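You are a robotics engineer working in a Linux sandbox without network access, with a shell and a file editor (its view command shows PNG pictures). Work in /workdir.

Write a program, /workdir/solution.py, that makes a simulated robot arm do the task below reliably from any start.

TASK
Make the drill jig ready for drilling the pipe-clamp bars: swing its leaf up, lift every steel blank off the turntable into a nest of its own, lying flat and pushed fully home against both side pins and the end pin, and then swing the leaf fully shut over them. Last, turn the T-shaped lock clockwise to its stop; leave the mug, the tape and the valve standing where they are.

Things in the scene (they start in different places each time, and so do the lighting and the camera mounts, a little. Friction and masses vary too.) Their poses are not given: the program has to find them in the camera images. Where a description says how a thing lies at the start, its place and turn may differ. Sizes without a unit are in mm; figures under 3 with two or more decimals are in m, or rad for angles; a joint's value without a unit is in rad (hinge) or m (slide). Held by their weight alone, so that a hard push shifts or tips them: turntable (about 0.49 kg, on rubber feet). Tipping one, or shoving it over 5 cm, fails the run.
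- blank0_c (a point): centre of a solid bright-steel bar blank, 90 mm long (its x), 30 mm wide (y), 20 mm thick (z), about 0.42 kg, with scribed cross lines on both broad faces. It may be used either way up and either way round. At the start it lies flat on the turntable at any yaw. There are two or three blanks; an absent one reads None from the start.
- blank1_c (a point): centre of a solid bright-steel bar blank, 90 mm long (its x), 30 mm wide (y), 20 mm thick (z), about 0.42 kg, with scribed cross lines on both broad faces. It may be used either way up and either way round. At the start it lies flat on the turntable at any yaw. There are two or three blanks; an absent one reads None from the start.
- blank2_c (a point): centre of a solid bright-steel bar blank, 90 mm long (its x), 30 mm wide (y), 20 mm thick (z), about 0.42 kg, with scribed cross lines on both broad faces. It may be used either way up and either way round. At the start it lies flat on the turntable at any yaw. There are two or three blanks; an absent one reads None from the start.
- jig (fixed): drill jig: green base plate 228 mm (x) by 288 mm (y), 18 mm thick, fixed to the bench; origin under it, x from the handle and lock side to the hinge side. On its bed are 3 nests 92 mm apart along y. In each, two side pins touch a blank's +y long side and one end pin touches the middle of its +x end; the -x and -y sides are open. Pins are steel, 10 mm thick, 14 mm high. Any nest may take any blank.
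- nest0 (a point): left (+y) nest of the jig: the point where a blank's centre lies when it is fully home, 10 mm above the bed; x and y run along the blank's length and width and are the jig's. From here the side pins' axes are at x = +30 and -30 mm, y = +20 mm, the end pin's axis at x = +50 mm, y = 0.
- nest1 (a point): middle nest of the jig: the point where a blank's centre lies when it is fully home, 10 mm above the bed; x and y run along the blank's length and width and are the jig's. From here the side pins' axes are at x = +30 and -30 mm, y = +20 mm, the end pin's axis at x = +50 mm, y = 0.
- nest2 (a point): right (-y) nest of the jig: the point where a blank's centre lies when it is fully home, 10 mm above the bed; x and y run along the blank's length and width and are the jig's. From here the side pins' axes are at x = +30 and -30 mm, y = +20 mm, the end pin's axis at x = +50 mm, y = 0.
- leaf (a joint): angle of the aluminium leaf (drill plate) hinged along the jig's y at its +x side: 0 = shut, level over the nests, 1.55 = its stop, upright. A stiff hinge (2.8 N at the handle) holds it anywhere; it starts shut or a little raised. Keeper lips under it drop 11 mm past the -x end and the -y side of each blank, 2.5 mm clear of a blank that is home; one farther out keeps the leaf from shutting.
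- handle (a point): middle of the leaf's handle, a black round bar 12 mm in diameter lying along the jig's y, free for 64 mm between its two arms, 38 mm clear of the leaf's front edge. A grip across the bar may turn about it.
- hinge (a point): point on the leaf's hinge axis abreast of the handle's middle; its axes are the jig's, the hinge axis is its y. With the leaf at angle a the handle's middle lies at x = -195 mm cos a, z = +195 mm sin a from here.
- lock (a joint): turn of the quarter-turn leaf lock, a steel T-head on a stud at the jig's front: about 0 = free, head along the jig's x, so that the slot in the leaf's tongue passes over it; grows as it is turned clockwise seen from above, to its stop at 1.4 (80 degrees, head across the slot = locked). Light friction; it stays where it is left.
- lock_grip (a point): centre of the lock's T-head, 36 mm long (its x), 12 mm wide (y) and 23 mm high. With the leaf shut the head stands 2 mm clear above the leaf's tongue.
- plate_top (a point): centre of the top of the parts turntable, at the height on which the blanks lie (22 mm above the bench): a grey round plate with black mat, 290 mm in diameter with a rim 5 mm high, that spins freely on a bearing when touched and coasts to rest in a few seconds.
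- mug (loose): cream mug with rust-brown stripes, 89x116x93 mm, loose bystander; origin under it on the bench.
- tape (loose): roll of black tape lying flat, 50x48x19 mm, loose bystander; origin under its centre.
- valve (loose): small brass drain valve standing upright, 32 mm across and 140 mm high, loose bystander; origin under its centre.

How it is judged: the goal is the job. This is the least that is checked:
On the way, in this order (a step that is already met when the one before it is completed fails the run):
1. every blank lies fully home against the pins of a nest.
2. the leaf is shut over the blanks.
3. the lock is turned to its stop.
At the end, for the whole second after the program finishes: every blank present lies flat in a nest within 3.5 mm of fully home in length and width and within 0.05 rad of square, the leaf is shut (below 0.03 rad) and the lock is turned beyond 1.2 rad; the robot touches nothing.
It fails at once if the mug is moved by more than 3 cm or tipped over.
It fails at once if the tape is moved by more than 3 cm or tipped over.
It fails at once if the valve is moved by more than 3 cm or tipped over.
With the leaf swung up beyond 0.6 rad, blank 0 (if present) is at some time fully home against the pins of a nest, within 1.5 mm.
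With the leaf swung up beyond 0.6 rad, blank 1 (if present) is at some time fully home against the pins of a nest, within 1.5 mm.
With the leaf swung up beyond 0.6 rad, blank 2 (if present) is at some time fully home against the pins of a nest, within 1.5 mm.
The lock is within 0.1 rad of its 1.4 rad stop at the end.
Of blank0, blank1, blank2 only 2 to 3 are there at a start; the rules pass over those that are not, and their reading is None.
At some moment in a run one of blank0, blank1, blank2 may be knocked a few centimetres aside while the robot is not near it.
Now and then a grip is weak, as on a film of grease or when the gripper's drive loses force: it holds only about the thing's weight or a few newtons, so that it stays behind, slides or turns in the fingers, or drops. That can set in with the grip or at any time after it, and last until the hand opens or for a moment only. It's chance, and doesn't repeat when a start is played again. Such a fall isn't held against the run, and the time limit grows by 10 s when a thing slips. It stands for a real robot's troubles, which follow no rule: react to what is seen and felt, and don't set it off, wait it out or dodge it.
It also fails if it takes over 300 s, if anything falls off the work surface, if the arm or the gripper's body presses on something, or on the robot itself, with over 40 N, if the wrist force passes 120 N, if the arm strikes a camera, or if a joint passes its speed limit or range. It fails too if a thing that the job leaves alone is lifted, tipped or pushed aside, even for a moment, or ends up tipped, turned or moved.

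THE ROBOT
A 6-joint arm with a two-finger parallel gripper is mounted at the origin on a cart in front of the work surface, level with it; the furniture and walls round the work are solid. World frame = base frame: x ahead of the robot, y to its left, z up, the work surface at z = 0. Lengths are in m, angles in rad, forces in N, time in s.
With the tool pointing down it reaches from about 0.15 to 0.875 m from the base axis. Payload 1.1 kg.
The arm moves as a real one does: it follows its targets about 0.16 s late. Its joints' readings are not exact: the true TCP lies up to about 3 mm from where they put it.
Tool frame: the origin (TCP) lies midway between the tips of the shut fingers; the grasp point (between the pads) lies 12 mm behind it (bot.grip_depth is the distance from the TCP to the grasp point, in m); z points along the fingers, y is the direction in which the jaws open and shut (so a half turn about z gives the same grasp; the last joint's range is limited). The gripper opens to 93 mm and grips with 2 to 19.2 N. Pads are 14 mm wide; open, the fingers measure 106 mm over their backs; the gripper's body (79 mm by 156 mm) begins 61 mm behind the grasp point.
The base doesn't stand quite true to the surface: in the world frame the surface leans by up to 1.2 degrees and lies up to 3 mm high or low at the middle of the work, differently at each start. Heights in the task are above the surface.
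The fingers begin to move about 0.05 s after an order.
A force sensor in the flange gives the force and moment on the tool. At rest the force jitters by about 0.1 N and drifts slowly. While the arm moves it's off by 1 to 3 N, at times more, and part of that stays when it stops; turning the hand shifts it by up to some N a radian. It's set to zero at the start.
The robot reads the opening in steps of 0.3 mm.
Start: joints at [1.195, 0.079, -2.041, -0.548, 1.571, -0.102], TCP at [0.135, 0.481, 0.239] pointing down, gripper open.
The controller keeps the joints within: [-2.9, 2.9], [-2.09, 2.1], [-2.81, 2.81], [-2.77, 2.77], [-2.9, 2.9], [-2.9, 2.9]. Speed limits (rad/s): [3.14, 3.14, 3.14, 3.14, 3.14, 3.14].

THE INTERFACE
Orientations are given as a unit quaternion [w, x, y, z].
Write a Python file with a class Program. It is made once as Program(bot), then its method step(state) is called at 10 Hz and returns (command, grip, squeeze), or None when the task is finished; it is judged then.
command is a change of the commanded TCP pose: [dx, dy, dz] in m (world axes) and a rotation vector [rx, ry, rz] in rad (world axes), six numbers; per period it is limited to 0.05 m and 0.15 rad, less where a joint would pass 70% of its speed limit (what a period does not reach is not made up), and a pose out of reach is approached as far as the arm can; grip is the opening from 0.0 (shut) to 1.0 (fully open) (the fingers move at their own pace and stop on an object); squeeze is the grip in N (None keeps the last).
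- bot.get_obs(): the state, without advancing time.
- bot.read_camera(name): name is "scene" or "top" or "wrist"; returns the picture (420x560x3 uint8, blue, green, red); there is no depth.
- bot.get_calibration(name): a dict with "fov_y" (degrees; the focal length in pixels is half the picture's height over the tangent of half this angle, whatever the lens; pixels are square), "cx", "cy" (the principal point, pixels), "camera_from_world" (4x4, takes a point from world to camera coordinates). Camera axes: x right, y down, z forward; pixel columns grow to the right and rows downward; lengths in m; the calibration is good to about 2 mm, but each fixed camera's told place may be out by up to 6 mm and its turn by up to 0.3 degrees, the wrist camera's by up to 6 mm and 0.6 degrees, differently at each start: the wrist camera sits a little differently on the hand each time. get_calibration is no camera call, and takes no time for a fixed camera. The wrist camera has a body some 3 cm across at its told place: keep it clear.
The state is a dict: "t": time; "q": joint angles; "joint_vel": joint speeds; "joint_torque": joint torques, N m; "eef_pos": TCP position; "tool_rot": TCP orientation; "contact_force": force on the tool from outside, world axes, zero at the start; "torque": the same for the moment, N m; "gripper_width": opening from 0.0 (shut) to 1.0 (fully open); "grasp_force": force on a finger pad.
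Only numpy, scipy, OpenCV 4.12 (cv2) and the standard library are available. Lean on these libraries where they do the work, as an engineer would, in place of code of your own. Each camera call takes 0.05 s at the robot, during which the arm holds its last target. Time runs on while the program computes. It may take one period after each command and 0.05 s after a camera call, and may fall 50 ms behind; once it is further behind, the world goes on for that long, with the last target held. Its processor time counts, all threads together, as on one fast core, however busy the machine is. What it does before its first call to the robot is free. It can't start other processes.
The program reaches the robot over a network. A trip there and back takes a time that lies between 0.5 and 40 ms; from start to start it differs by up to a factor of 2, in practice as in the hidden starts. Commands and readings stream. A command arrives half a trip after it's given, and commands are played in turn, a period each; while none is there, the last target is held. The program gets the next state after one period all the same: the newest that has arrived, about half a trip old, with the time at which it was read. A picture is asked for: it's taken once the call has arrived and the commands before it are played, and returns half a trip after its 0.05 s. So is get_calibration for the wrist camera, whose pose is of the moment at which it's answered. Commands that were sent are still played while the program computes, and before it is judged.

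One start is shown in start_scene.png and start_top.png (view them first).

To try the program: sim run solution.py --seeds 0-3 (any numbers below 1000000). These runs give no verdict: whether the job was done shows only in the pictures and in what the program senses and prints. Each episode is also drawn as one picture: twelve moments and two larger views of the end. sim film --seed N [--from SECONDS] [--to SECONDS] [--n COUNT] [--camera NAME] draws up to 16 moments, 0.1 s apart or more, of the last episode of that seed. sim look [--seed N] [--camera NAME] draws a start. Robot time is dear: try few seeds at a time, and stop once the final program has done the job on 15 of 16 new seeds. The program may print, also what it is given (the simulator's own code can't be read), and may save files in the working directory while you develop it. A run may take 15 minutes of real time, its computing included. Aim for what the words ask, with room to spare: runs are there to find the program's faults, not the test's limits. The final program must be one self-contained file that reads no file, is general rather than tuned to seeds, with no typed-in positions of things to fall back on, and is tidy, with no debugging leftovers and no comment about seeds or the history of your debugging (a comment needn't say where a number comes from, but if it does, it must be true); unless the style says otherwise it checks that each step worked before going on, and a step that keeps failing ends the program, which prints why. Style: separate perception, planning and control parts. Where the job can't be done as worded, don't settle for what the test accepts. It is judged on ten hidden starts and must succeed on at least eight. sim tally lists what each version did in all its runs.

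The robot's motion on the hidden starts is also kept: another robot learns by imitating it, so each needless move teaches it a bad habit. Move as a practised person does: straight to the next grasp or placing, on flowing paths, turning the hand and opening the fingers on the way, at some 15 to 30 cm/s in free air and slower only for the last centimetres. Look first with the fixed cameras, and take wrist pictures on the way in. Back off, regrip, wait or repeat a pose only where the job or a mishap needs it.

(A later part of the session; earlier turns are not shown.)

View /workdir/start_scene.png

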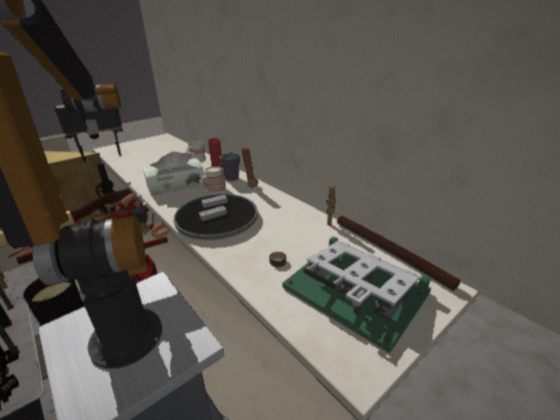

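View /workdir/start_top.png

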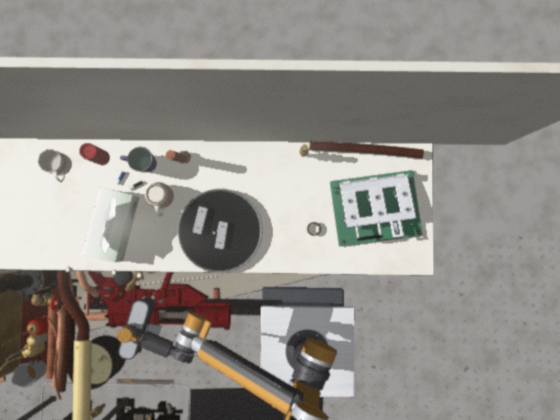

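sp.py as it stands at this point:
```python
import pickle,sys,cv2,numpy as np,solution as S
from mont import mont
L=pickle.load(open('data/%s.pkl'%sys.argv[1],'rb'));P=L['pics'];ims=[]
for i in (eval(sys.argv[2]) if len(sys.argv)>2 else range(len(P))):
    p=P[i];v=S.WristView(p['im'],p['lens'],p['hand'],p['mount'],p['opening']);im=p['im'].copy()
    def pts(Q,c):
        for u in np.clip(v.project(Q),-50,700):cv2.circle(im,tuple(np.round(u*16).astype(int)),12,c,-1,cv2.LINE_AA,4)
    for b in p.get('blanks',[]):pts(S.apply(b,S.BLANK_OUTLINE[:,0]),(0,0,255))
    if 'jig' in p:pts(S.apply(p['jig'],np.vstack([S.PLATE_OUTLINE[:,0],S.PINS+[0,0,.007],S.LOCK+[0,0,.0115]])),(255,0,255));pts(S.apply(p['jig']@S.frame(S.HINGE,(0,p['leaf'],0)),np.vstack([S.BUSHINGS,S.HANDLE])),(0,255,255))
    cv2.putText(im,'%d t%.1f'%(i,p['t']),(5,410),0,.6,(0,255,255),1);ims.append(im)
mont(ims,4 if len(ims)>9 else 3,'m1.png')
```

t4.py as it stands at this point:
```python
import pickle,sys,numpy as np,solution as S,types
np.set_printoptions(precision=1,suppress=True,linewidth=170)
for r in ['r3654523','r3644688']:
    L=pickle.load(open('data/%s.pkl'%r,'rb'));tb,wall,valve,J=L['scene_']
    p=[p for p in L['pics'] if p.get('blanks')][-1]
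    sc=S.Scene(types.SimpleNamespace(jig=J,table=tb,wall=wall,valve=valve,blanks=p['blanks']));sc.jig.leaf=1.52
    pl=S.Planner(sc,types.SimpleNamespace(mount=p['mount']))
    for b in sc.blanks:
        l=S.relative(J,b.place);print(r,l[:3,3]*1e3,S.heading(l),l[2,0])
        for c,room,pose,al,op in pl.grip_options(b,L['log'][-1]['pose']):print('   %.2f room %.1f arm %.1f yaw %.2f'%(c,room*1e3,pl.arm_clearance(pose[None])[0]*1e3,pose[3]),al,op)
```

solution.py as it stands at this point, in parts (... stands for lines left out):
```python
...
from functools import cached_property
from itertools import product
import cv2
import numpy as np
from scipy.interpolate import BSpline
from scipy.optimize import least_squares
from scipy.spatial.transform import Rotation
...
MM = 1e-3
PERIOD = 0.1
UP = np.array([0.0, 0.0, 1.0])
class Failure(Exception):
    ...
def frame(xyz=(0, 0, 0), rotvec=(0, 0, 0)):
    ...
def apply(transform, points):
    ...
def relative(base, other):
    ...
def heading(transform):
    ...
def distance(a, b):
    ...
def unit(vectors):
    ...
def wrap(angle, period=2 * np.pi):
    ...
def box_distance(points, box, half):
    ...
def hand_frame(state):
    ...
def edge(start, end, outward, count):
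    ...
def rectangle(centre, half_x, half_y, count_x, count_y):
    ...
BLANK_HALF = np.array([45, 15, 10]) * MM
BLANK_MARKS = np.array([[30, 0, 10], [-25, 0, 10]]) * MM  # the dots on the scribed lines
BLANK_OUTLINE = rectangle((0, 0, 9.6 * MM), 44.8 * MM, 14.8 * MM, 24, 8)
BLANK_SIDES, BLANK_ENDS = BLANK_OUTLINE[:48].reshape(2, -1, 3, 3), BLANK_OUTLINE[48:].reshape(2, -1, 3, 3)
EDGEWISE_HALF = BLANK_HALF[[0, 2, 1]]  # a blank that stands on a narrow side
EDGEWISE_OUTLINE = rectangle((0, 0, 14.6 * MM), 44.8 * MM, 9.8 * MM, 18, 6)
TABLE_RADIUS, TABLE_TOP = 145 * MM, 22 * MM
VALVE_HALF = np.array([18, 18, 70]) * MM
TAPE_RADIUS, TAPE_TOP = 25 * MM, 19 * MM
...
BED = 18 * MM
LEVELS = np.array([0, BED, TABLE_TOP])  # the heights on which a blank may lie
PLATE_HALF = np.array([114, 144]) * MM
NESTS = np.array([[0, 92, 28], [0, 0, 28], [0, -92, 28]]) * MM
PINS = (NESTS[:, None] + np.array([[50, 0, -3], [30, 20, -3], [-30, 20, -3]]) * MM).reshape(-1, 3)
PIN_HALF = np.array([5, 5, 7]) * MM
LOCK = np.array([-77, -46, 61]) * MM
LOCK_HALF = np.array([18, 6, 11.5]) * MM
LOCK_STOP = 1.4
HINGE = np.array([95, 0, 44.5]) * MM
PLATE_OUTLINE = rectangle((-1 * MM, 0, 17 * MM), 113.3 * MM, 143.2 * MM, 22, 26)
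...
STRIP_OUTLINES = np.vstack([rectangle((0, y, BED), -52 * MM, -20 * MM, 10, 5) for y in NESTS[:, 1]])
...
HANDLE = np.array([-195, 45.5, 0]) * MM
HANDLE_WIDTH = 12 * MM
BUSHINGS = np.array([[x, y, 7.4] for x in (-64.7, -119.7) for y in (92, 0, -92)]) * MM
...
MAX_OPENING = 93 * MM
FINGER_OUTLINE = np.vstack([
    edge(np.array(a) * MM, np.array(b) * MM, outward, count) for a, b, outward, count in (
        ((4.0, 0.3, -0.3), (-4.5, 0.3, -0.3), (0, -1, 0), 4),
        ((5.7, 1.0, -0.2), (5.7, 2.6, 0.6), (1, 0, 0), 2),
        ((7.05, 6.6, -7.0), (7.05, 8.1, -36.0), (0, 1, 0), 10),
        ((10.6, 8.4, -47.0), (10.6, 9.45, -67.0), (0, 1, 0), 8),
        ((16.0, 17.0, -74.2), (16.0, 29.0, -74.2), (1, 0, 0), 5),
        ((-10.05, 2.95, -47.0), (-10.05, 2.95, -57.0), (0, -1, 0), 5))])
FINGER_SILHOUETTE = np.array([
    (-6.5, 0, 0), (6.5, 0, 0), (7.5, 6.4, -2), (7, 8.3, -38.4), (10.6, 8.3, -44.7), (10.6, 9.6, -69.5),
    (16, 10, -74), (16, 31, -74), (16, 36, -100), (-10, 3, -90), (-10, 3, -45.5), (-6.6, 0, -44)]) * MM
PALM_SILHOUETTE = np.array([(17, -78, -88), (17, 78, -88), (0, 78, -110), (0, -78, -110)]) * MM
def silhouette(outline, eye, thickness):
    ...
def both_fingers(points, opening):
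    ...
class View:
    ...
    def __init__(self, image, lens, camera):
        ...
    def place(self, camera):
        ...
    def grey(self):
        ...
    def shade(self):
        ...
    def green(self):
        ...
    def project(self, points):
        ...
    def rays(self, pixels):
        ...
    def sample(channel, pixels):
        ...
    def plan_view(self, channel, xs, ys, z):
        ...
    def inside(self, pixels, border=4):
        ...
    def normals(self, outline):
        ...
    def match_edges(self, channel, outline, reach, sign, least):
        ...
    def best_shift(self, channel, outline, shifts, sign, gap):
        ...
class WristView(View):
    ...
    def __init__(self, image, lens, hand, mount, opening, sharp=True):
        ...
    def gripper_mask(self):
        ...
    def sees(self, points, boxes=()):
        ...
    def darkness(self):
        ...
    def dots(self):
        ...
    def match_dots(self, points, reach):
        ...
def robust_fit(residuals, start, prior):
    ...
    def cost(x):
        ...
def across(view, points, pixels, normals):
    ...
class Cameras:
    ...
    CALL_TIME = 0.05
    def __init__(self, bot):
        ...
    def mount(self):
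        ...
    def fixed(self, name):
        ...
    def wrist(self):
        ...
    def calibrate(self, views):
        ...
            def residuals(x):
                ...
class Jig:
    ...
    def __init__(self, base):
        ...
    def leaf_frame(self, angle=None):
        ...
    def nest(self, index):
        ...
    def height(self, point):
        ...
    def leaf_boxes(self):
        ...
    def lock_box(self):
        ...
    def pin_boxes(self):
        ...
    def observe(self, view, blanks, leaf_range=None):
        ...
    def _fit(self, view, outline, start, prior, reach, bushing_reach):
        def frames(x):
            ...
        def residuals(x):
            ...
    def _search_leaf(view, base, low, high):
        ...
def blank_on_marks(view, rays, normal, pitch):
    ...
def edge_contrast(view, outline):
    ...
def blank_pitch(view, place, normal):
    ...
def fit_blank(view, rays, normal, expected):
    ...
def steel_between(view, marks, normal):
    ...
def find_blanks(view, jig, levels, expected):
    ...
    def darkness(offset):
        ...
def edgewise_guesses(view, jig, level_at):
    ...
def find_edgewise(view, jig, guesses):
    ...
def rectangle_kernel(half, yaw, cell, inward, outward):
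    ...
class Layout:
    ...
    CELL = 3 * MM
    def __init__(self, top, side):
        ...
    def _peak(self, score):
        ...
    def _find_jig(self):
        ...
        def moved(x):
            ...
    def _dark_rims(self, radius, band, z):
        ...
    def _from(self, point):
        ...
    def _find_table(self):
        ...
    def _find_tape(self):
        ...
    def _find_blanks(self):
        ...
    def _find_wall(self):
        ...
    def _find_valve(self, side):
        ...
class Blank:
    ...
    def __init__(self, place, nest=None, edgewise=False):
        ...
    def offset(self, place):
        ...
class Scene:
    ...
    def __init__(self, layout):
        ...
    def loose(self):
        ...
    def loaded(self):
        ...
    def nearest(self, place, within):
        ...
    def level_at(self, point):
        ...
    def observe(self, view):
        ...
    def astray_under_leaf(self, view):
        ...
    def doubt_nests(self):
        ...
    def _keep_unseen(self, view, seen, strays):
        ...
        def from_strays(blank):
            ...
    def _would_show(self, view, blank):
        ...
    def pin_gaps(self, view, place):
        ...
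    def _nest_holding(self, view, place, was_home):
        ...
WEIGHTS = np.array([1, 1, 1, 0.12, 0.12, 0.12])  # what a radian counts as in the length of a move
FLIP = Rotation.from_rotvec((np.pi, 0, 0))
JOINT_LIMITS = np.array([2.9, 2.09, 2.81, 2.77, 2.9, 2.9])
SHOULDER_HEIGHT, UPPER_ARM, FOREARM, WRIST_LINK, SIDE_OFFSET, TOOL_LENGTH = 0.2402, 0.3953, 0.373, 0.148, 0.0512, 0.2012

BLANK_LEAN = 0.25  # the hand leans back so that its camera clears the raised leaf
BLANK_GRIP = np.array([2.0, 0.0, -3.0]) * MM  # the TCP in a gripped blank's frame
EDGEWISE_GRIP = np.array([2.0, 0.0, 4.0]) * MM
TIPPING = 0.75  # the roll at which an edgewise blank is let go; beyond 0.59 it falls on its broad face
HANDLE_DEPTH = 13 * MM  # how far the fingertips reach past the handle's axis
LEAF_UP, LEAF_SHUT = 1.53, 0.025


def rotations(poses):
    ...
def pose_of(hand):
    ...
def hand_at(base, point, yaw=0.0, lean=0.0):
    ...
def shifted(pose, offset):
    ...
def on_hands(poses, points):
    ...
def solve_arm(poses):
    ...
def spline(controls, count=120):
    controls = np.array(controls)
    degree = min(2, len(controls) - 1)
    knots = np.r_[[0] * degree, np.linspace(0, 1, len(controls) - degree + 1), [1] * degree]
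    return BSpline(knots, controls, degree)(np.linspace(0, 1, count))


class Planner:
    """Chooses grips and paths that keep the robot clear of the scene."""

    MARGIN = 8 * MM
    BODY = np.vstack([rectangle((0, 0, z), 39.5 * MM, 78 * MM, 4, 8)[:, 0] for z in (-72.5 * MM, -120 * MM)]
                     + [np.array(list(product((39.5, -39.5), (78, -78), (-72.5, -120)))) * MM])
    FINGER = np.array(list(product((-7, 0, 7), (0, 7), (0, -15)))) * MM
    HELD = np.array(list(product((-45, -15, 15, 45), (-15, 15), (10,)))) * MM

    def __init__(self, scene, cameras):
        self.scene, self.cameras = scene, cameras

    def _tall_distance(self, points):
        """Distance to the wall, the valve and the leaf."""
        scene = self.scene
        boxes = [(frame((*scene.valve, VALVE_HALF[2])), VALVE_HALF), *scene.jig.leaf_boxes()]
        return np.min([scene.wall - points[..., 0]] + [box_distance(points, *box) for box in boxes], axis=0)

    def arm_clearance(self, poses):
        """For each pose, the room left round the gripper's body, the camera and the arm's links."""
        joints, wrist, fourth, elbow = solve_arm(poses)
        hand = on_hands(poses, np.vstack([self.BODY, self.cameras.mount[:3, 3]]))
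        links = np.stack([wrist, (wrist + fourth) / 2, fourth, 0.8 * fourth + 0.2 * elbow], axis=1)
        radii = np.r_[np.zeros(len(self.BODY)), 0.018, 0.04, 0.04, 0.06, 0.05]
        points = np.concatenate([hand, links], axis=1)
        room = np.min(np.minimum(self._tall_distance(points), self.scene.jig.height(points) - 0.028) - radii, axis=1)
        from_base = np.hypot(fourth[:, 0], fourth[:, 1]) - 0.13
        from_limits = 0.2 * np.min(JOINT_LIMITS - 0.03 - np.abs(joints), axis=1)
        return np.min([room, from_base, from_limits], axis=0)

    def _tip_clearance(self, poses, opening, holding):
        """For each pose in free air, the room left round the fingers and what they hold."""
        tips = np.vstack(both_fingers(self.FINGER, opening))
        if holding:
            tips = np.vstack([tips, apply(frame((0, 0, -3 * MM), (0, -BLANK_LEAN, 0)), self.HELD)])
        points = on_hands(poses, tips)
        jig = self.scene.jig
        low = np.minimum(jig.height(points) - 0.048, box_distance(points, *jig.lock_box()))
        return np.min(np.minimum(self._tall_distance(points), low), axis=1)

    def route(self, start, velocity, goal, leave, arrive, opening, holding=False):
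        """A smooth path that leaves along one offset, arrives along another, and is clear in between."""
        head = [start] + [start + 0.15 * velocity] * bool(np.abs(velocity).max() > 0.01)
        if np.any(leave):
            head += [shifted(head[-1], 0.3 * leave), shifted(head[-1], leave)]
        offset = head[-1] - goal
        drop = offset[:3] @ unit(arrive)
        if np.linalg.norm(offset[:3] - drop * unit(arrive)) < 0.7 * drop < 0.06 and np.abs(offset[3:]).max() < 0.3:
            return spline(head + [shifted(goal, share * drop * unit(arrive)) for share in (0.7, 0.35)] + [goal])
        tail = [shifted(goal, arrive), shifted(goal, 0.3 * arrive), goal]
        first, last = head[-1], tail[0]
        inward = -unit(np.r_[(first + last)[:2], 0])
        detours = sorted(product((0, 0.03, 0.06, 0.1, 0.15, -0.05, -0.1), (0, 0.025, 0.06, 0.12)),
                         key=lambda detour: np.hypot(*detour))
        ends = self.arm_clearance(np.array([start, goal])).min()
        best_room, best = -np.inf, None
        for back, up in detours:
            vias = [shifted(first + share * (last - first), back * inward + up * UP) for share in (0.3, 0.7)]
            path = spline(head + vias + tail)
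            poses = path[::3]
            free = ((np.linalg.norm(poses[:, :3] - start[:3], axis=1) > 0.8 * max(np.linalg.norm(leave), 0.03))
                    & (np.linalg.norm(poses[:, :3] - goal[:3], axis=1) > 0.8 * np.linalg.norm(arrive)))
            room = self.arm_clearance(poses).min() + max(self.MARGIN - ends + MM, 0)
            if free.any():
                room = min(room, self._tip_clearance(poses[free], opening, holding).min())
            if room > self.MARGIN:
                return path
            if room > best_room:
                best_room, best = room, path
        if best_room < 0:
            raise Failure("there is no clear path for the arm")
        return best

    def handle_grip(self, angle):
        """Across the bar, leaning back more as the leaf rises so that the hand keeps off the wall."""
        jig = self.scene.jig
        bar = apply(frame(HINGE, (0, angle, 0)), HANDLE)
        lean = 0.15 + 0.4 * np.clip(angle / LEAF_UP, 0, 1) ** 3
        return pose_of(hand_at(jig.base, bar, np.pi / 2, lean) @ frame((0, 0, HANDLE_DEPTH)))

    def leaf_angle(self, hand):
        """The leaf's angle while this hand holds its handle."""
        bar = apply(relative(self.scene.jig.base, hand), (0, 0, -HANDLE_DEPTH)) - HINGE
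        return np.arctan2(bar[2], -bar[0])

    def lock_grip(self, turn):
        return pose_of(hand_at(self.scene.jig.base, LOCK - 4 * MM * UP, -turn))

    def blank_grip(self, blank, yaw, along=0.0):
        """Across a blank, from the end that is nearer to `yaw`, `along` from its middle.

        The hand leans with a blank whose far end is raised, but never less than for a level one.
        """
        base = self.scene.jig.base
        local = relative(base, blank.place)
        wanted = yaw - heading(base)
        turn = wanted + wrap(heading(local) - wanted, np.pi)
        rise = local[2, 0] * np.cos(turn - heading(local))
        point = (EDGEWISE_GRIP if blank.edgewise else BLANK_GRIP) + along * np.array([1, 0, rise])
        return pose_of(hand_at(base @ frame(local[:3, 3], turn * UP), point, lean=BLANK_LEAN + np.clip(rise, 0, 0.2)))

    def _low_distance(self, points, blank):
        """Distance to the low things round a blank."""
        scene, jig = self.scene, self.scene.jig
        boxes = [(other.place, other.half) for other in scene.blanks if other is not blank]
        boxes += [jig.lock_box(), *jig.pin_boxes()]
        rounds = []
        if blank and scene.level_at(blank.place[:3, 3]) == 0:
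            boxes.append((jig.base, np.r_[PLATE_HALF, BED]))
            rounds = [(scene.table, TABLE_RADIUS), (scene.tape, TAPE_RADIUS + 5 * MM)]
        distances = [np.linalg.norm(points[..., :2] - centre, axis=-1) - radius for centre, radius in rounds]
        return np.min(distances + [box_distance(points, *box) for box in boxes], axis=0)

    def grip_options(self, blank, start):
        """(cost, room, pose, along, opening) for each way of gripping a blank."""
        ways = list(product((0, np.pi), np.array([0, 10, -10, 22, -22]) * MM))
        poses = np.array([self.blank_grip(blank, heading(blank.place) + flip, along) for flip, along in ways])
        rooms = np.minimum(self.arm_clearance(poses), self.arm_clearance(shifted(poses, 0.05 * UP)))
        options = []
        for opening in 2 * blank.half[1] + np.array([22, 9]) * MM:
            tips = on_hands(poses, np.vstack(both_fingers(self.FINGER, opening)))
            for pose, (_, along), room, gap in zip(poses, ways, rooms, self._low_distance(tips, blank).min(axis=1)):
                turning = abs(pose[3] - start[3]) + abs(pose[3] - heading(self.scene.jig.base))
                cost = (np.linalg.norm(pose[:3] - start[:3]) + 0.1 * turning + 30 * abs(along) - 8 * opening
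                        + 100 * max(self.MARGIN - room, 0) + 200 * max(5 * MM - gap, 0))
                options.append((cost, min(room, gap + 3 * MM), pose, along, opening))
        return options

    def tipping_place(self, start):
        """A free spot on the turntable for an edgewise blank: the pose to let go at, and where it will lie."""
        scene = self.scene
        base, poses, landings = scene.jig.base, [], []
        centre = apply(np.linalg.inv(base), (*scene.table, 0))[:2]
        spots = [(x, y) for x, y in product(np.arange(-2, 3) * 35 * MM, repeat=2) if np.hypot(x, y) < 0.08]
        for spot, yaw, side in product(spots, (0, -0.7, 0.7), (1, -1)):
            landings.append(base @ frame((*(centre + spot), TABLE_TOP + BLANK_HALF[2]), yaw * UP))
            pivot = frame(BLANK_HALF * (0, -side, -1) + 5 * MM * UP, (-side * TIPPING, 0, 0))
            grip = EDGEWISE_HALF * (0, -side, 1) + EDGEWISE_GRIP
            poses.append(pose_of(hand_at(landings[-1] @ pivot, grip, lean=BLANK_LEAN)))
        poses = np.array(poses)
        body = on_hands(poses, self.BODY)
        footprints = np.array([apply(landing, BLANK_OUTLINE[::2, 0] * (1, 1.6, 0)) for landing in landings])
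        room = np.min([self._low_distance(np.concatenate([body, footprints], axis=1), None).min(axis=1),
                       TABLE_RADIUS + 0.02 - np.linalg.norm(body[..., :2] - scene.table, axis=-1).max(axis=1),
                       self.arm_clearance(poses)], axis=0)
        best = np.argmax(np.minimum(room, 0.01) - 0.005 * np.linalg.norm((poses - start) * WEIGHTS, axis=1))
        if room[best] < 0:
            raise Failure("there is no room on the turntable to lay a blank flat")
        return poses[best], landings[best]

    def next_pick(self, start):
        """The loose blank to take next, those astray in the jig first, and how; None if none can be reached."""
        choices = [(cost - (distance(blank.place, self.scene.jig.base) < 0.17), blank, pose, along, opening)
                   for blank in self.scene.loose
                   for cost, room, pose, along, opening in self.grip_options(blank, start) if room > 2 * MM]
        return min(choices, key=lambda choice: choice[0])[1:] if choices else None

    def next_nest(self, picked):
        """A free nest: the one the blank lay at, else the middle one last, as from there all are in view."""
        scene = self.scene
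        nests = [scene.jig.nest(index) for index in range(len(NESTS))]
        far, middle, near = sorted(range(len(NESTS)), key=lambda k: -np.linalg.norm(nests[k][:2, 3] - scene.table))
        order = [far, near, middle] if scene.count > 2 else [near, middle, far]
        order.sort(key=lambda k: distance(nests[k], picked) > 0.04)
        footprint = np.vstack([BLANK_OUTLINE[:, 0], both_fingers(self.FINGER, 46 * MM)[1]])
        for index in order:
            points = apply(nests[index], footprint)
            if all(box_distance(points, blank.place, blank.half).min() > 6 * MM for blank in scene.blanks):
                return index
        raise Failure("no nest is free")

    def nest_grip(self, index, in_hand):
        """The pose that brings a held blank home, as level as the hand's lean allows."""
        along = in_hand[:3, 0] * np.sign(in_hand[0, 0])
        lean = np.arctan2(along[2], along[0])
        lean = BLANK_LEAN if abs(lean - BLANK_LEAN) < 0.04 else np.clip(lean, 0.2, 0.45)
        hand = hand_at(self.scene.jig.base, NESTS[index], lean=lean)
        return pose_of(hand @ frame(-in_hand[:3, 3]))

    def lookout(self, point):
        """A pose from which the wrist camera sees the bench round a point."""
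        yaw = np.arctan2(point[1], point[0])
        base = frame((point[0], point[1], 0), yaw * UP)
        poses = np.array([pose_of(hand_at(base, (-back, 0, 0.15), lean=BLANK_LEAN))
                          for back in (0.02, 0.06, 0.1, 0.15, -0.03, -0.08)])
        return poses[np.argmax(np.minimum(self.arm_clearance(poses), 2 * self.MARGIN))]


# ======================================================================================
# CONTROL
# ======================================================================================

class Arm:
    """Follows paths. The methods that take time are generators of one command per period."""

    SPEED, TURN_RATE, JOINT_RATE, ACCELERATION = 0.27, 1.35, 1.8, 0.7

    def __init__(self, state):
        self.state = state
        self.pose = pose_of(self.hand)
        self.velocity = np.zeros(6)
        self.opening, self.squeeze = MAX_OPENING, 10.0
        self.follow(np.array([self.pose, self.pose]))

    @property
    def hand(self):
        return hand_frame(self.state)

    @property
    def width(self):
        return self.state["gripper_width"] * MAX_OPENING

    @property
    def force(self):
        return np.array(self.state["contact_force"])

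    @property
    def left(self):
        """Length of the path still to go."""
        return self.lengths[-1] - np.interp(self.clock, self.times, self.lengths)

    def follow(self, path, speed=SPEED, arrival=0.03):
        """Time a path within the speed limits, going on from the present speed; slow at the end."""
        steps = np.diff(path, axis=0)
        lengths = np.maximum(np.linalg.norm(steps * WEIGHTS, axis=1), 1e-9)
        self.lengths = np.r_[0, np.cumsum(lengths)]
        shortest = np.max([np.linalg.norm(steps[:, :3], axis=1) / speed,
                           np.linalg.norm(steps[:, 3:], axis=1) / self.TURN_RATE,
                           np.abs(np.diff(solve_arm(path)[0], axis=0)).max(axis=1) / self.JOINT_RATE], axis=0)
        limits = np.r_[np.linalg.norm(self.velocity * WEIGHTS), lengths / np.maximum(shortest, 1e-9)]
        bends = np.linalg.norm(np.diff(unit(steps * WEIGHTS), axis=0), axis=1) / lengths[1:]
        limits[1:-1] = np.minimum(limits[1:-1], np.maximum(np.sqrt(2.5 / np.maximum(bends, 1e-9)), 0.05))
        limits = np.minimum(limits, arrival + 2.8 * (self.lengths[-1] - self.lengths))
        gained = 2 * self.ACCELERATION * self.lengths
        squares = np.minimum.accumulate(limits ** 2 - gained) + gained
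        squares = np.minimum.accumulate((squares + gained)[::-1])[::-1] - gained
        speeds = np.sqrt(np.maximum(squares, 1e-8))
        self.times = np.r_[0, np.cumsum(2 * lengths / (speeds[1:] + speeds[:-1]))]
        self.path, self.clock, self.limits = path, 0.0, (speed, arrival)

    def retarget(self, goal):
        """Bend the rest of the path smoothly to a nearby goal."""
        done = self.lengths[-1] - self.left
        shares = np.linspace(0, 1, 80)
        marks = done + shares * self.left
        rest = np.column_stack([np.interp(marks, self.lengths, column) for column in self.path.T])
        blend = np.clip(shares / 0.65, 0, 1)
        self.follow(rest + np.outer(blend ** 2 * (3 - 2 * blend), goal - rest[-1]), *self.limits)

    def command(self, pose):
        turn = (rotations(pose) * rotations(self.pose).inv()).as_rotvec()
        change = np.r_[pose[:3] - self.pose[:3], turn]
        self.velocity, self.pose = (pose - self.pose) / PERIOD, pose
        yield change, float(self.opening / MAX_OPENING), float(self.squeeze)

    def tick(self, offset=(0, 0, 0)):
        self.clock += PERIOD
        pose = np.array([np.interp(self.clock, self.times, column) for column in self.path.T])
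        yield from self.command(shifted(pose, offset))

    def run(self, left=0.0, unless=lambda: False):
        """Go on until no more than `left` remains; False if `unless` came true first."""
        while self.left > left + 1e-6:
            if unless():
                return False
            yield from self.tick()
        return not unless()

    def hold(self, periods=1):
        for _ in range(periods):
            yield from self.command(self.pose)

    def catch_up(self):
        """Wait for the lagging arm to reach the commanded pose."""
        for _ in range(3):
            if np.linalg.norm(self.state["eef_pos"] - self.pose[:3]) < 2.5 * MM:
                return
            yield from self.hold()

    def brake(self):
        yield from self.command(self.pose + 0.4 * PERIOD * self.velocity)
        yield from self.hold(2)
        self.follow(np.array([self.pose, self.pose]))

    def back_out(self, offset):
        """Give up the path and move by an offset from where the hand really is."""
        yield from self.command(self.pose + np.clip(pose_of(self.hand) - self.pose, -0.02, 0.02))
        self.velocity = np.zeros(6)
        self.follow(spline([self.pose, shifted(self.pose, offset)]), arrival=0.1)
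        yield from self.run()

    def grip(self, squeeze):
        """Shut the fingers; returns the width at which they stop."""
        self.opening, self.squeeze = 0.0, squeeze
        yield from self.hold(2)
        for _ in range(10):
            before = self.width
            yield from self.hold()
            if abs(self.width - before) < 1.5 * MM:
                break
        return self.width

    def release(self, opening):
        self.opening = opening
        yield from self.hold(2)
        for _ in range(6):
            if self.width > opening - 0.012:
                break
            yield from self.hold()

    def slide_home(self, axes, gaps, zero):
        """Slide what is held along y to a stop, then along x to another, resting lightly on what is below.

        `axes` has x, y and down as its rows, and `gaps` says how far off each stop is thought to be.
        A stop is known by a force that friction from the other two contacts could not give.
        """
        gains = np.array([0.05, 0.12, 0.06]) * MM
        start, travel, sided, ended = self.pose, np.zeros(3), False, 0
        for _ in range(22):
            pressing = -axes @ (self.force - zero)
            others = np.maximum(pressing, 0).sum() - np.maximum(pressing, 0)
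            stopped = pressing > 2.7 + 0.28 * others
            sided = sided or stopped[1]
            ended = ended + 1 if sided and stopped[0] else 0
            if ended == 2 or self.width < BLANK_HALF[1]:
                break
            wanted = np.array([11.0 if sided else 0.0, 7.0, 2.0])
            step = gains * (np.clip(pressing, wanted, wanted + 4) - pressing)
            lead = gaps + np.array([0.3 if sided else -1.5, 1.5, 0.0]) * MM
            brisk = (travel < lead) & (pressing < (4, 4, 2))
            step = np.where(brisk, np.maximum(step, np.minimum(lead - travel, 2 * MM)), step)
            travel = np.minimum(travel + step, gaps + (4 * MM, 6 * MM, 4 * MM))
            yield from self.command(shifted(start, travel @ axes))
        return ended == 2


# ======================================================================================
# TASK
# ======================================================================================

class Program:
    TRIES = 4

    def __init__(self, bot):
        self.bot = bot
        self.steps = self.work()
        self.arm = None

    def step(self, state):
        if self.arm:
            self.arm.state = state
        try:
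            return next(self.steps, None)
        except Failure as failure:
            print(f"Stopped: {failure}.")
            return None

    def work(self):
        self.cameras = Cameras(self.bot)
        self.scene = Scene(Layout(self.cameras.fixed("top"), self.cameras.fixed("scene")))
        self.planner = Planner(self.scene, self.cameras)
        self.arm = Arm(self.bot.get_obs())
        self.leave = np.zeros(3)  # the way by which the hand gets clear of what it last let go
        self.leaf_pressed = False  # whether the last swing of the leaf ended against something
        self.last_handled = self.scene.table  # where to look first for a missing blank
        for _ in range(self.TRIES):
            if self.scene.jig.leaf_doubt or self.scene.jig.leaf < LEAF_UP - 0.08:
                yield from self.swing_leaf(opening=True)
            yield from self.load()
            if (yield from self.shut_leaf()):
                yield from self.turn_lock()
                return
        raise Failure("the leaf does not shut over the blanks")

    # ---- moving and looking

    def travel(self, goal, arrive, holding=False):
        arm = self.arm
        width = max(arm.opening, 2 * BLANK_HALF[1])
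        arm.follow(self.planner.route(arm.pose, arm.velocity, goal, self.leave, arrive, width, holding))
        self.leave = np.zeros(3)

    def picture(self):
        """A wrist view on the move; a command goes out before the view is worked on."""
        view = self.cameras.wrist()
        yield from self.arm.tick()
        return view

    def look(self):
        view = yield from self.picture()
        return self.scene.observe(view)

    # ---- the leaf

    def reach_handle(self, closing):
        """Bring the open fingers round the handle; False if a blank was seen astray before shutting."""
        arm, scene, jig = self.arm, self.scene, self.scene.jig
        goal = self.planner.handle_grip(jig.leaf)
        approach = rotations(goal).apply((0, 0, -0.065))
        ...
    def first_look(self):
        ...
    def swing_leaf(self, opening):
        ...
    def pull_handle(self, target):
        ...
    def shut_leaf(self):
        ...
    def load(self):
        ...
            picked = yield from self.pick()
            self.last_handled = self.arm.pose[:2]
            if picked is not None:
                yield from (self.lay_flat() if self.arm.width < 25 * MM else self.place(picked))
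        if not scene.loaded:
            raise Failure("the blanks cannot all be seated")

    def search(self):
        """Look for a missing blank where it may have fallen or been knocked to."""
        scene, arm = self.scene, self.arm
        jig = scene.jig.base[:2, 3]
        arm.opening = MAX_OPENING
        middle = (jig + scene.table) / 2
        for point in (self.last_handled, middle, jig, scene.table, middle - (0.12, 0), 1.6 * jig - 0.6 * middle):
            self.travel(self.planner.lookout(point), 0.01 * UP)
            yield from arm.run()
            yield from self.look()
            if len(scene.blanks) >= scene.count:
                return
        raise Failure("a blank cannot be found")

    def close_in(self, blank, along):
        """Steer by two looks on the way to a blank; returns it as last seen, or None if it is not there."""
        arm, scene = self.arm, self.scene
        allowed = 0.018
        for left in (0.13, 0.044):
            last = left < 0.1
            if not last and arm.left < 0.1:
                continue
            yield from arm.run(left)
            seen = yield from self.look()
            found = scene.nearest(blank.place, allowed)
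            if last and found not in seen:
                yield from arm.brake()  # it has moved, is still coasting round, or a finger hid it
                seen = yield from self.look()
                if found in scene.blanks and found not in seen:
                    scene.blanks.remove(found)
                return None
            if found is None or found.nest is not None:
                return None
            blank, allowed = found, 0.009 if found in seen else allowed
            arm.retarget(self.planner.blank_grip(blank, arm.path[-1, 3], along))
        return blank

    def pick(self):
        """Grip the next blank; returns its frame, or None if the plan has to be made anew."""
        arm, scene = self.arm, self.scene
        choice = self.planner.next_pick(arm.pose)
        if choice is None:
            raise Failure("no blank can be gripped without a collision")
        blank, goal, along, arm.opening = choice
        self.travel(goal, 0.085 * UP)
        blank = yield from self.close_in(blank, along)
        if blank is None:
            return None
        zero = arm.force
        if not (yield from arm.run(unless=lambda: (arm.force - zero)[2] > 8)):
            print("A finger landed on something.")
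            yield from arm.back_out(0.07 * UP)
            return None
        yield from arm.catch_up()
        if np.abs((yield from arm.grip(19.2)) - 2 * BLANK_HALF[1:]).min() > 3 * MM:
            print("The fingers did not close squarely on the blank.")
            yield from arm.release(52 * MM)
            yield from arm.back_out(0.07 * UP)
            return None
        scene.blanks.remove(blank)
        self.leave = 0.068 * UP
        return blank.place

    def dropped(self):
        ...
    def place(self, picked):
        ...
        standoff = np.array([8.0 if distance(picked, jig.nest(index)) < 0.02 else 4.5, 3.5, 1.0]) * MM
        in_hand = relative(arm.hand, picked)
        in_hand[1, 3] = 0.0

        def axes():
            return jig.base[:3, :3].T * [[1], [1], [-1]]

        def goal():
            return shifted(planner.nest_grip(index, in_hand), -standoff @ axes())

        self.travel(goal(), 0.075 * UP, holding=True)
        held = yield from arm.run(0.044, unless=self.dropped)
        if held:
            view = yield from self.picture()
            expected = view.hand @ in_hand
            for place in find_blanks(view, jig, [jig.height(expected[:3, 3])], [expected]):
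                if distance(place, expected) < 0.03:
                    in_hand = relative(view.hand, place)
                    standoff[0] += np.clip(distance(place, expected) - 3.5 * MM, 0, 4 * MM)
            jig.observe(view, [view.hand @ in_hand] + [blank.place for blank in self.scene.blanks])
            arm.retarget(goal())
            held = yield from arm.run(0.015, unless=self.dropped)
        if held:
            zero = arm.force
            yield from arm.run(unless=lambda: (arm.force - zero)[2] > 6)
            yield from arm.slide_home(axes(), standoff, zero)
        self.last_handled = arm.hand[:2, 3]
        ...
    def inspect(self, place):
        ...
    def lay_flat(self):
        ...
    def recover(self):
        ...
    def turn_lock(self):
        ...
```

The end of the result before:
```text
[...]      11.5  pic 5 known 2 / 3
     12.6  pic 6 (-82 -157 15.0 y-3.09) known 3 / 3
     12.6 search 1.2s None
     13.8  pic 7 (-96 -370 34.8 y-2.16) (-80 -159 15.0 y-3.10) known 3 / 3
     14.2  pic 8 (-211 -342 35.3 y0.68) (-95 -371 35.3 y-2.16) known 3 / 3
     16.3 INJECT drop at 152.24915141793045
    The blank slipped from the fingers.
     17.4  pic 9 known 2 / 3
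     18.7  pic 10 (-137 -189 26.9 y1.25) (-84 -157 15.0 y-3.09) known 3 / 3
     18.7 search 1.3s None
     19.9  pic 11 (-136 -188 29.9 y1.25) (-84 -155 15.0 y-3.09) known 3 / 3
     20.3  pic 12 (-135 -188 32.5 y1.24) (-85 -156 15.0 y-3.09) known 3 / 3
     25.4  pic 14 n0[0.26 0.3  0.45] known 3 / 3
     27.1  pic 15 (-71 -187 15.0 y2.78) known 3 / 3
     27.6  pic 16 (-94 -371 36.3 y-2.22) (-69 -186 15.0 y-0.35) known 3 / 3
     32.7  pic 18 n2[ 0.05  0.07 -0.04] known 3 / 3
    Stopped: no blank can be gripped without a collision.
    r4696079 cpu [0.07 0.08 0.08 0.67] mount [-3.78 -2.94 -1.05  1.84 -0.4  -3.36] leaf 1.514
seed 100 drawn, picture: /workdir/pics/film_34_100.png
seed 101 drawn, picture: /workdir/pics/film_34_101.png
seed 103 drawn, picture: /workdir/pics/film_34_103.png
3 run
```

```bash
cd /workdir && python3 sp.py r4696079 "range(5,len(P))"
```

View /workdir/m1.png

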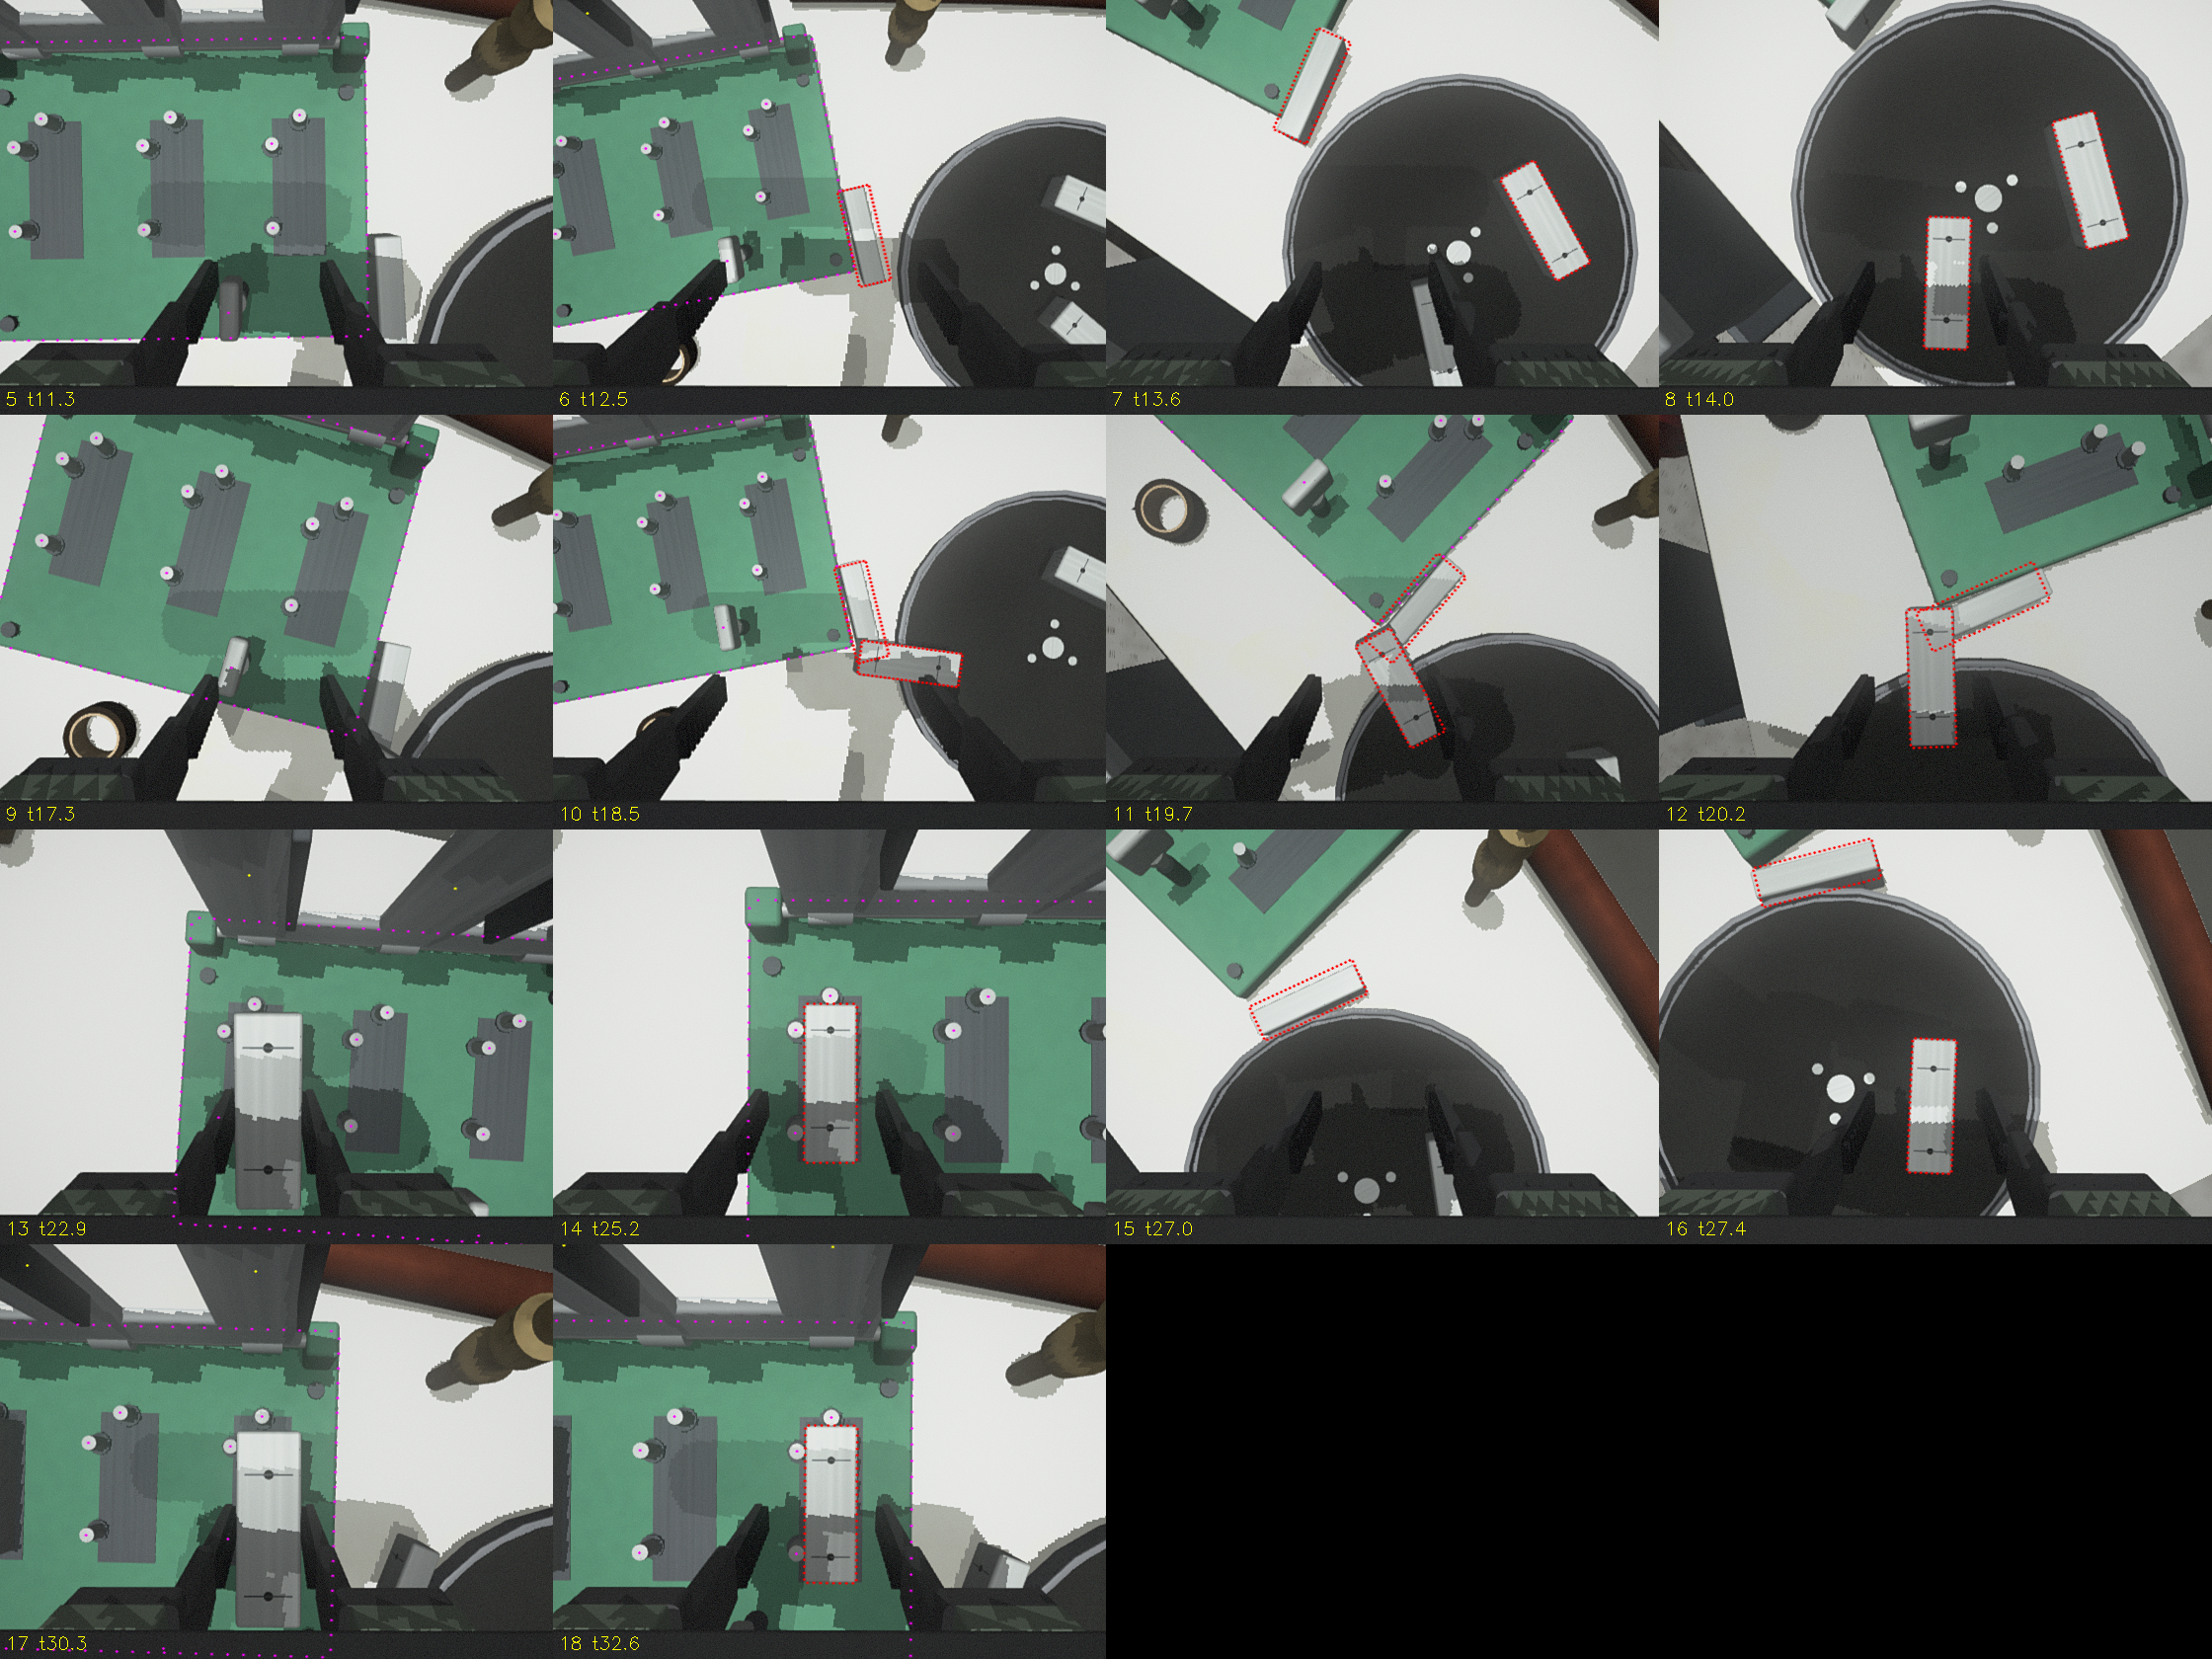

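```bash
cd /workdir && cat > e6.py <<'E'
exec(open('ed.py').read())
rep("EDGEWISE_GRIP = np.array([2.0, 0.0, 4.0]) * MM","EDGEWISE_GRIP = np.array([2.0, 0.0, 5.5]) * MM  # shallow enough to clear the jig's plate from the bench")
rep("np.array([0, 10, -10, 22, -22]) * MM","np.array([0, 10, -10, 22, -22, 33, -33]) * MM")
rep('''        def goal():
            return shifted(planner.nest_grip(index, in_hand), -standoff @ axes())
''','''        def off_centre():
            """Whether a finger would meet a side pin, so that the blank must be set down short and gripped anew."""
            return abs(in_hand[0, 3] + BLANK_GRIP[0]) > 14 * MM

        def goal():
            return shifted(planner.nest_grip(index, in_hand), -(standoff + (0, 15 * MM * off_centre(), 0)) @ axes())
''')
rep('''            yield from arm.slide_home(axes(), standoff, zero)
''','''            yield from (arm.catch_up() if off_centre() else arm.slide_home(axes(), standoff, zero))
''')
rep('''        if choice is None:
            raise Failure("no blank can be gripped without a collision")
''','''        if choice is None:
            yield from self.look_at(scene.loose[0].place[:2, 3])
            if scene.loose and self.planner.next_pick(arm.pose) is None:
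                raise Failure("no blank can be gripped without a collision")
            return None
''')
between("    def search(self):","    def close_in(",'''    def search(self):
        """Look for a missing blank where it may have fallen or been knocked to."""
        scene = self.scene
        jig = scene.jig.base[:2, 3]
        middle = (jig + scene.table) / 2
        for point in (self.last_handled, middle, jig, scene.table, middle - (0.12, 0), 1.6 * jig - 0.6 * middle):
            yield from self.look_at(point)
            if len(scene.blanks) >= scene.count:
                return
        raise Failure("a blank cannot be found")

''')
rep('''    # ---- the leaf
''','''    def look_at(self, point):
        self.arm.opening = MAX_OPENING
        self.travel(self.planner.lookout(point), 0.01 * UP)
        yield from self.arm.run()
        yield from self.look()

    # ---- the leaf
''')
save()
E
python3 e6.py; python3 sp.py r4722824 "[5,6,7,3,12,16]"; cat > t4.py <<'E'
import pickle,sys,numpy as np,solution as S,types
from solution import *
np.set_printoptions(precision=1,suppress=True,linewidth=170)
L=pickle.load(open('data/r4696079.pkl','rb'));l=Layout(*[View(L[n][0],L[n][1],np.linalg.inv(L[n][1]['camera_from_world'])) for n in('top','scene')])
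sc=Scene(l);sc.jig.base=L['scene_'][3];sc.jig.leaf=1.52;pl=Planner(sc,types.SimpleNamespace(mount=L['pics'][-1]['mount']))
for i in (6,16):
  b=Blank(L['pics'][i]['blanks'][-1],edgewise=True);sc.blanks=[b]
  for c,room,pose,al,op in sorted(pl.grip_options(b,L['log'][-1]['pose']),key=lambda o:-o[1])[:3]:print(i,'   %.2f room %.1f yaw %.2f'%(c,room*1e3,pose[3]),al,op)
E
python3 t4.py
```

View /workdir/m1.png

```text
6    2.14 room 4.2 yaw -2.95 -0.033 0.041999999999999996
6    2.24 room 4.2 yaw -2.95 -0.033 0.029
6    1.53 room 4.2 yaw 0.19 0.033 0.041999999999999996
16    4.00 room -7.2 yaw -0.22 0.033 0.029
16    4.38 room -10.7 yaw -0.22 0.022 0.029
16    5.10 room -13.2 yaw -0.22 0.033 0.041999999999999996
```

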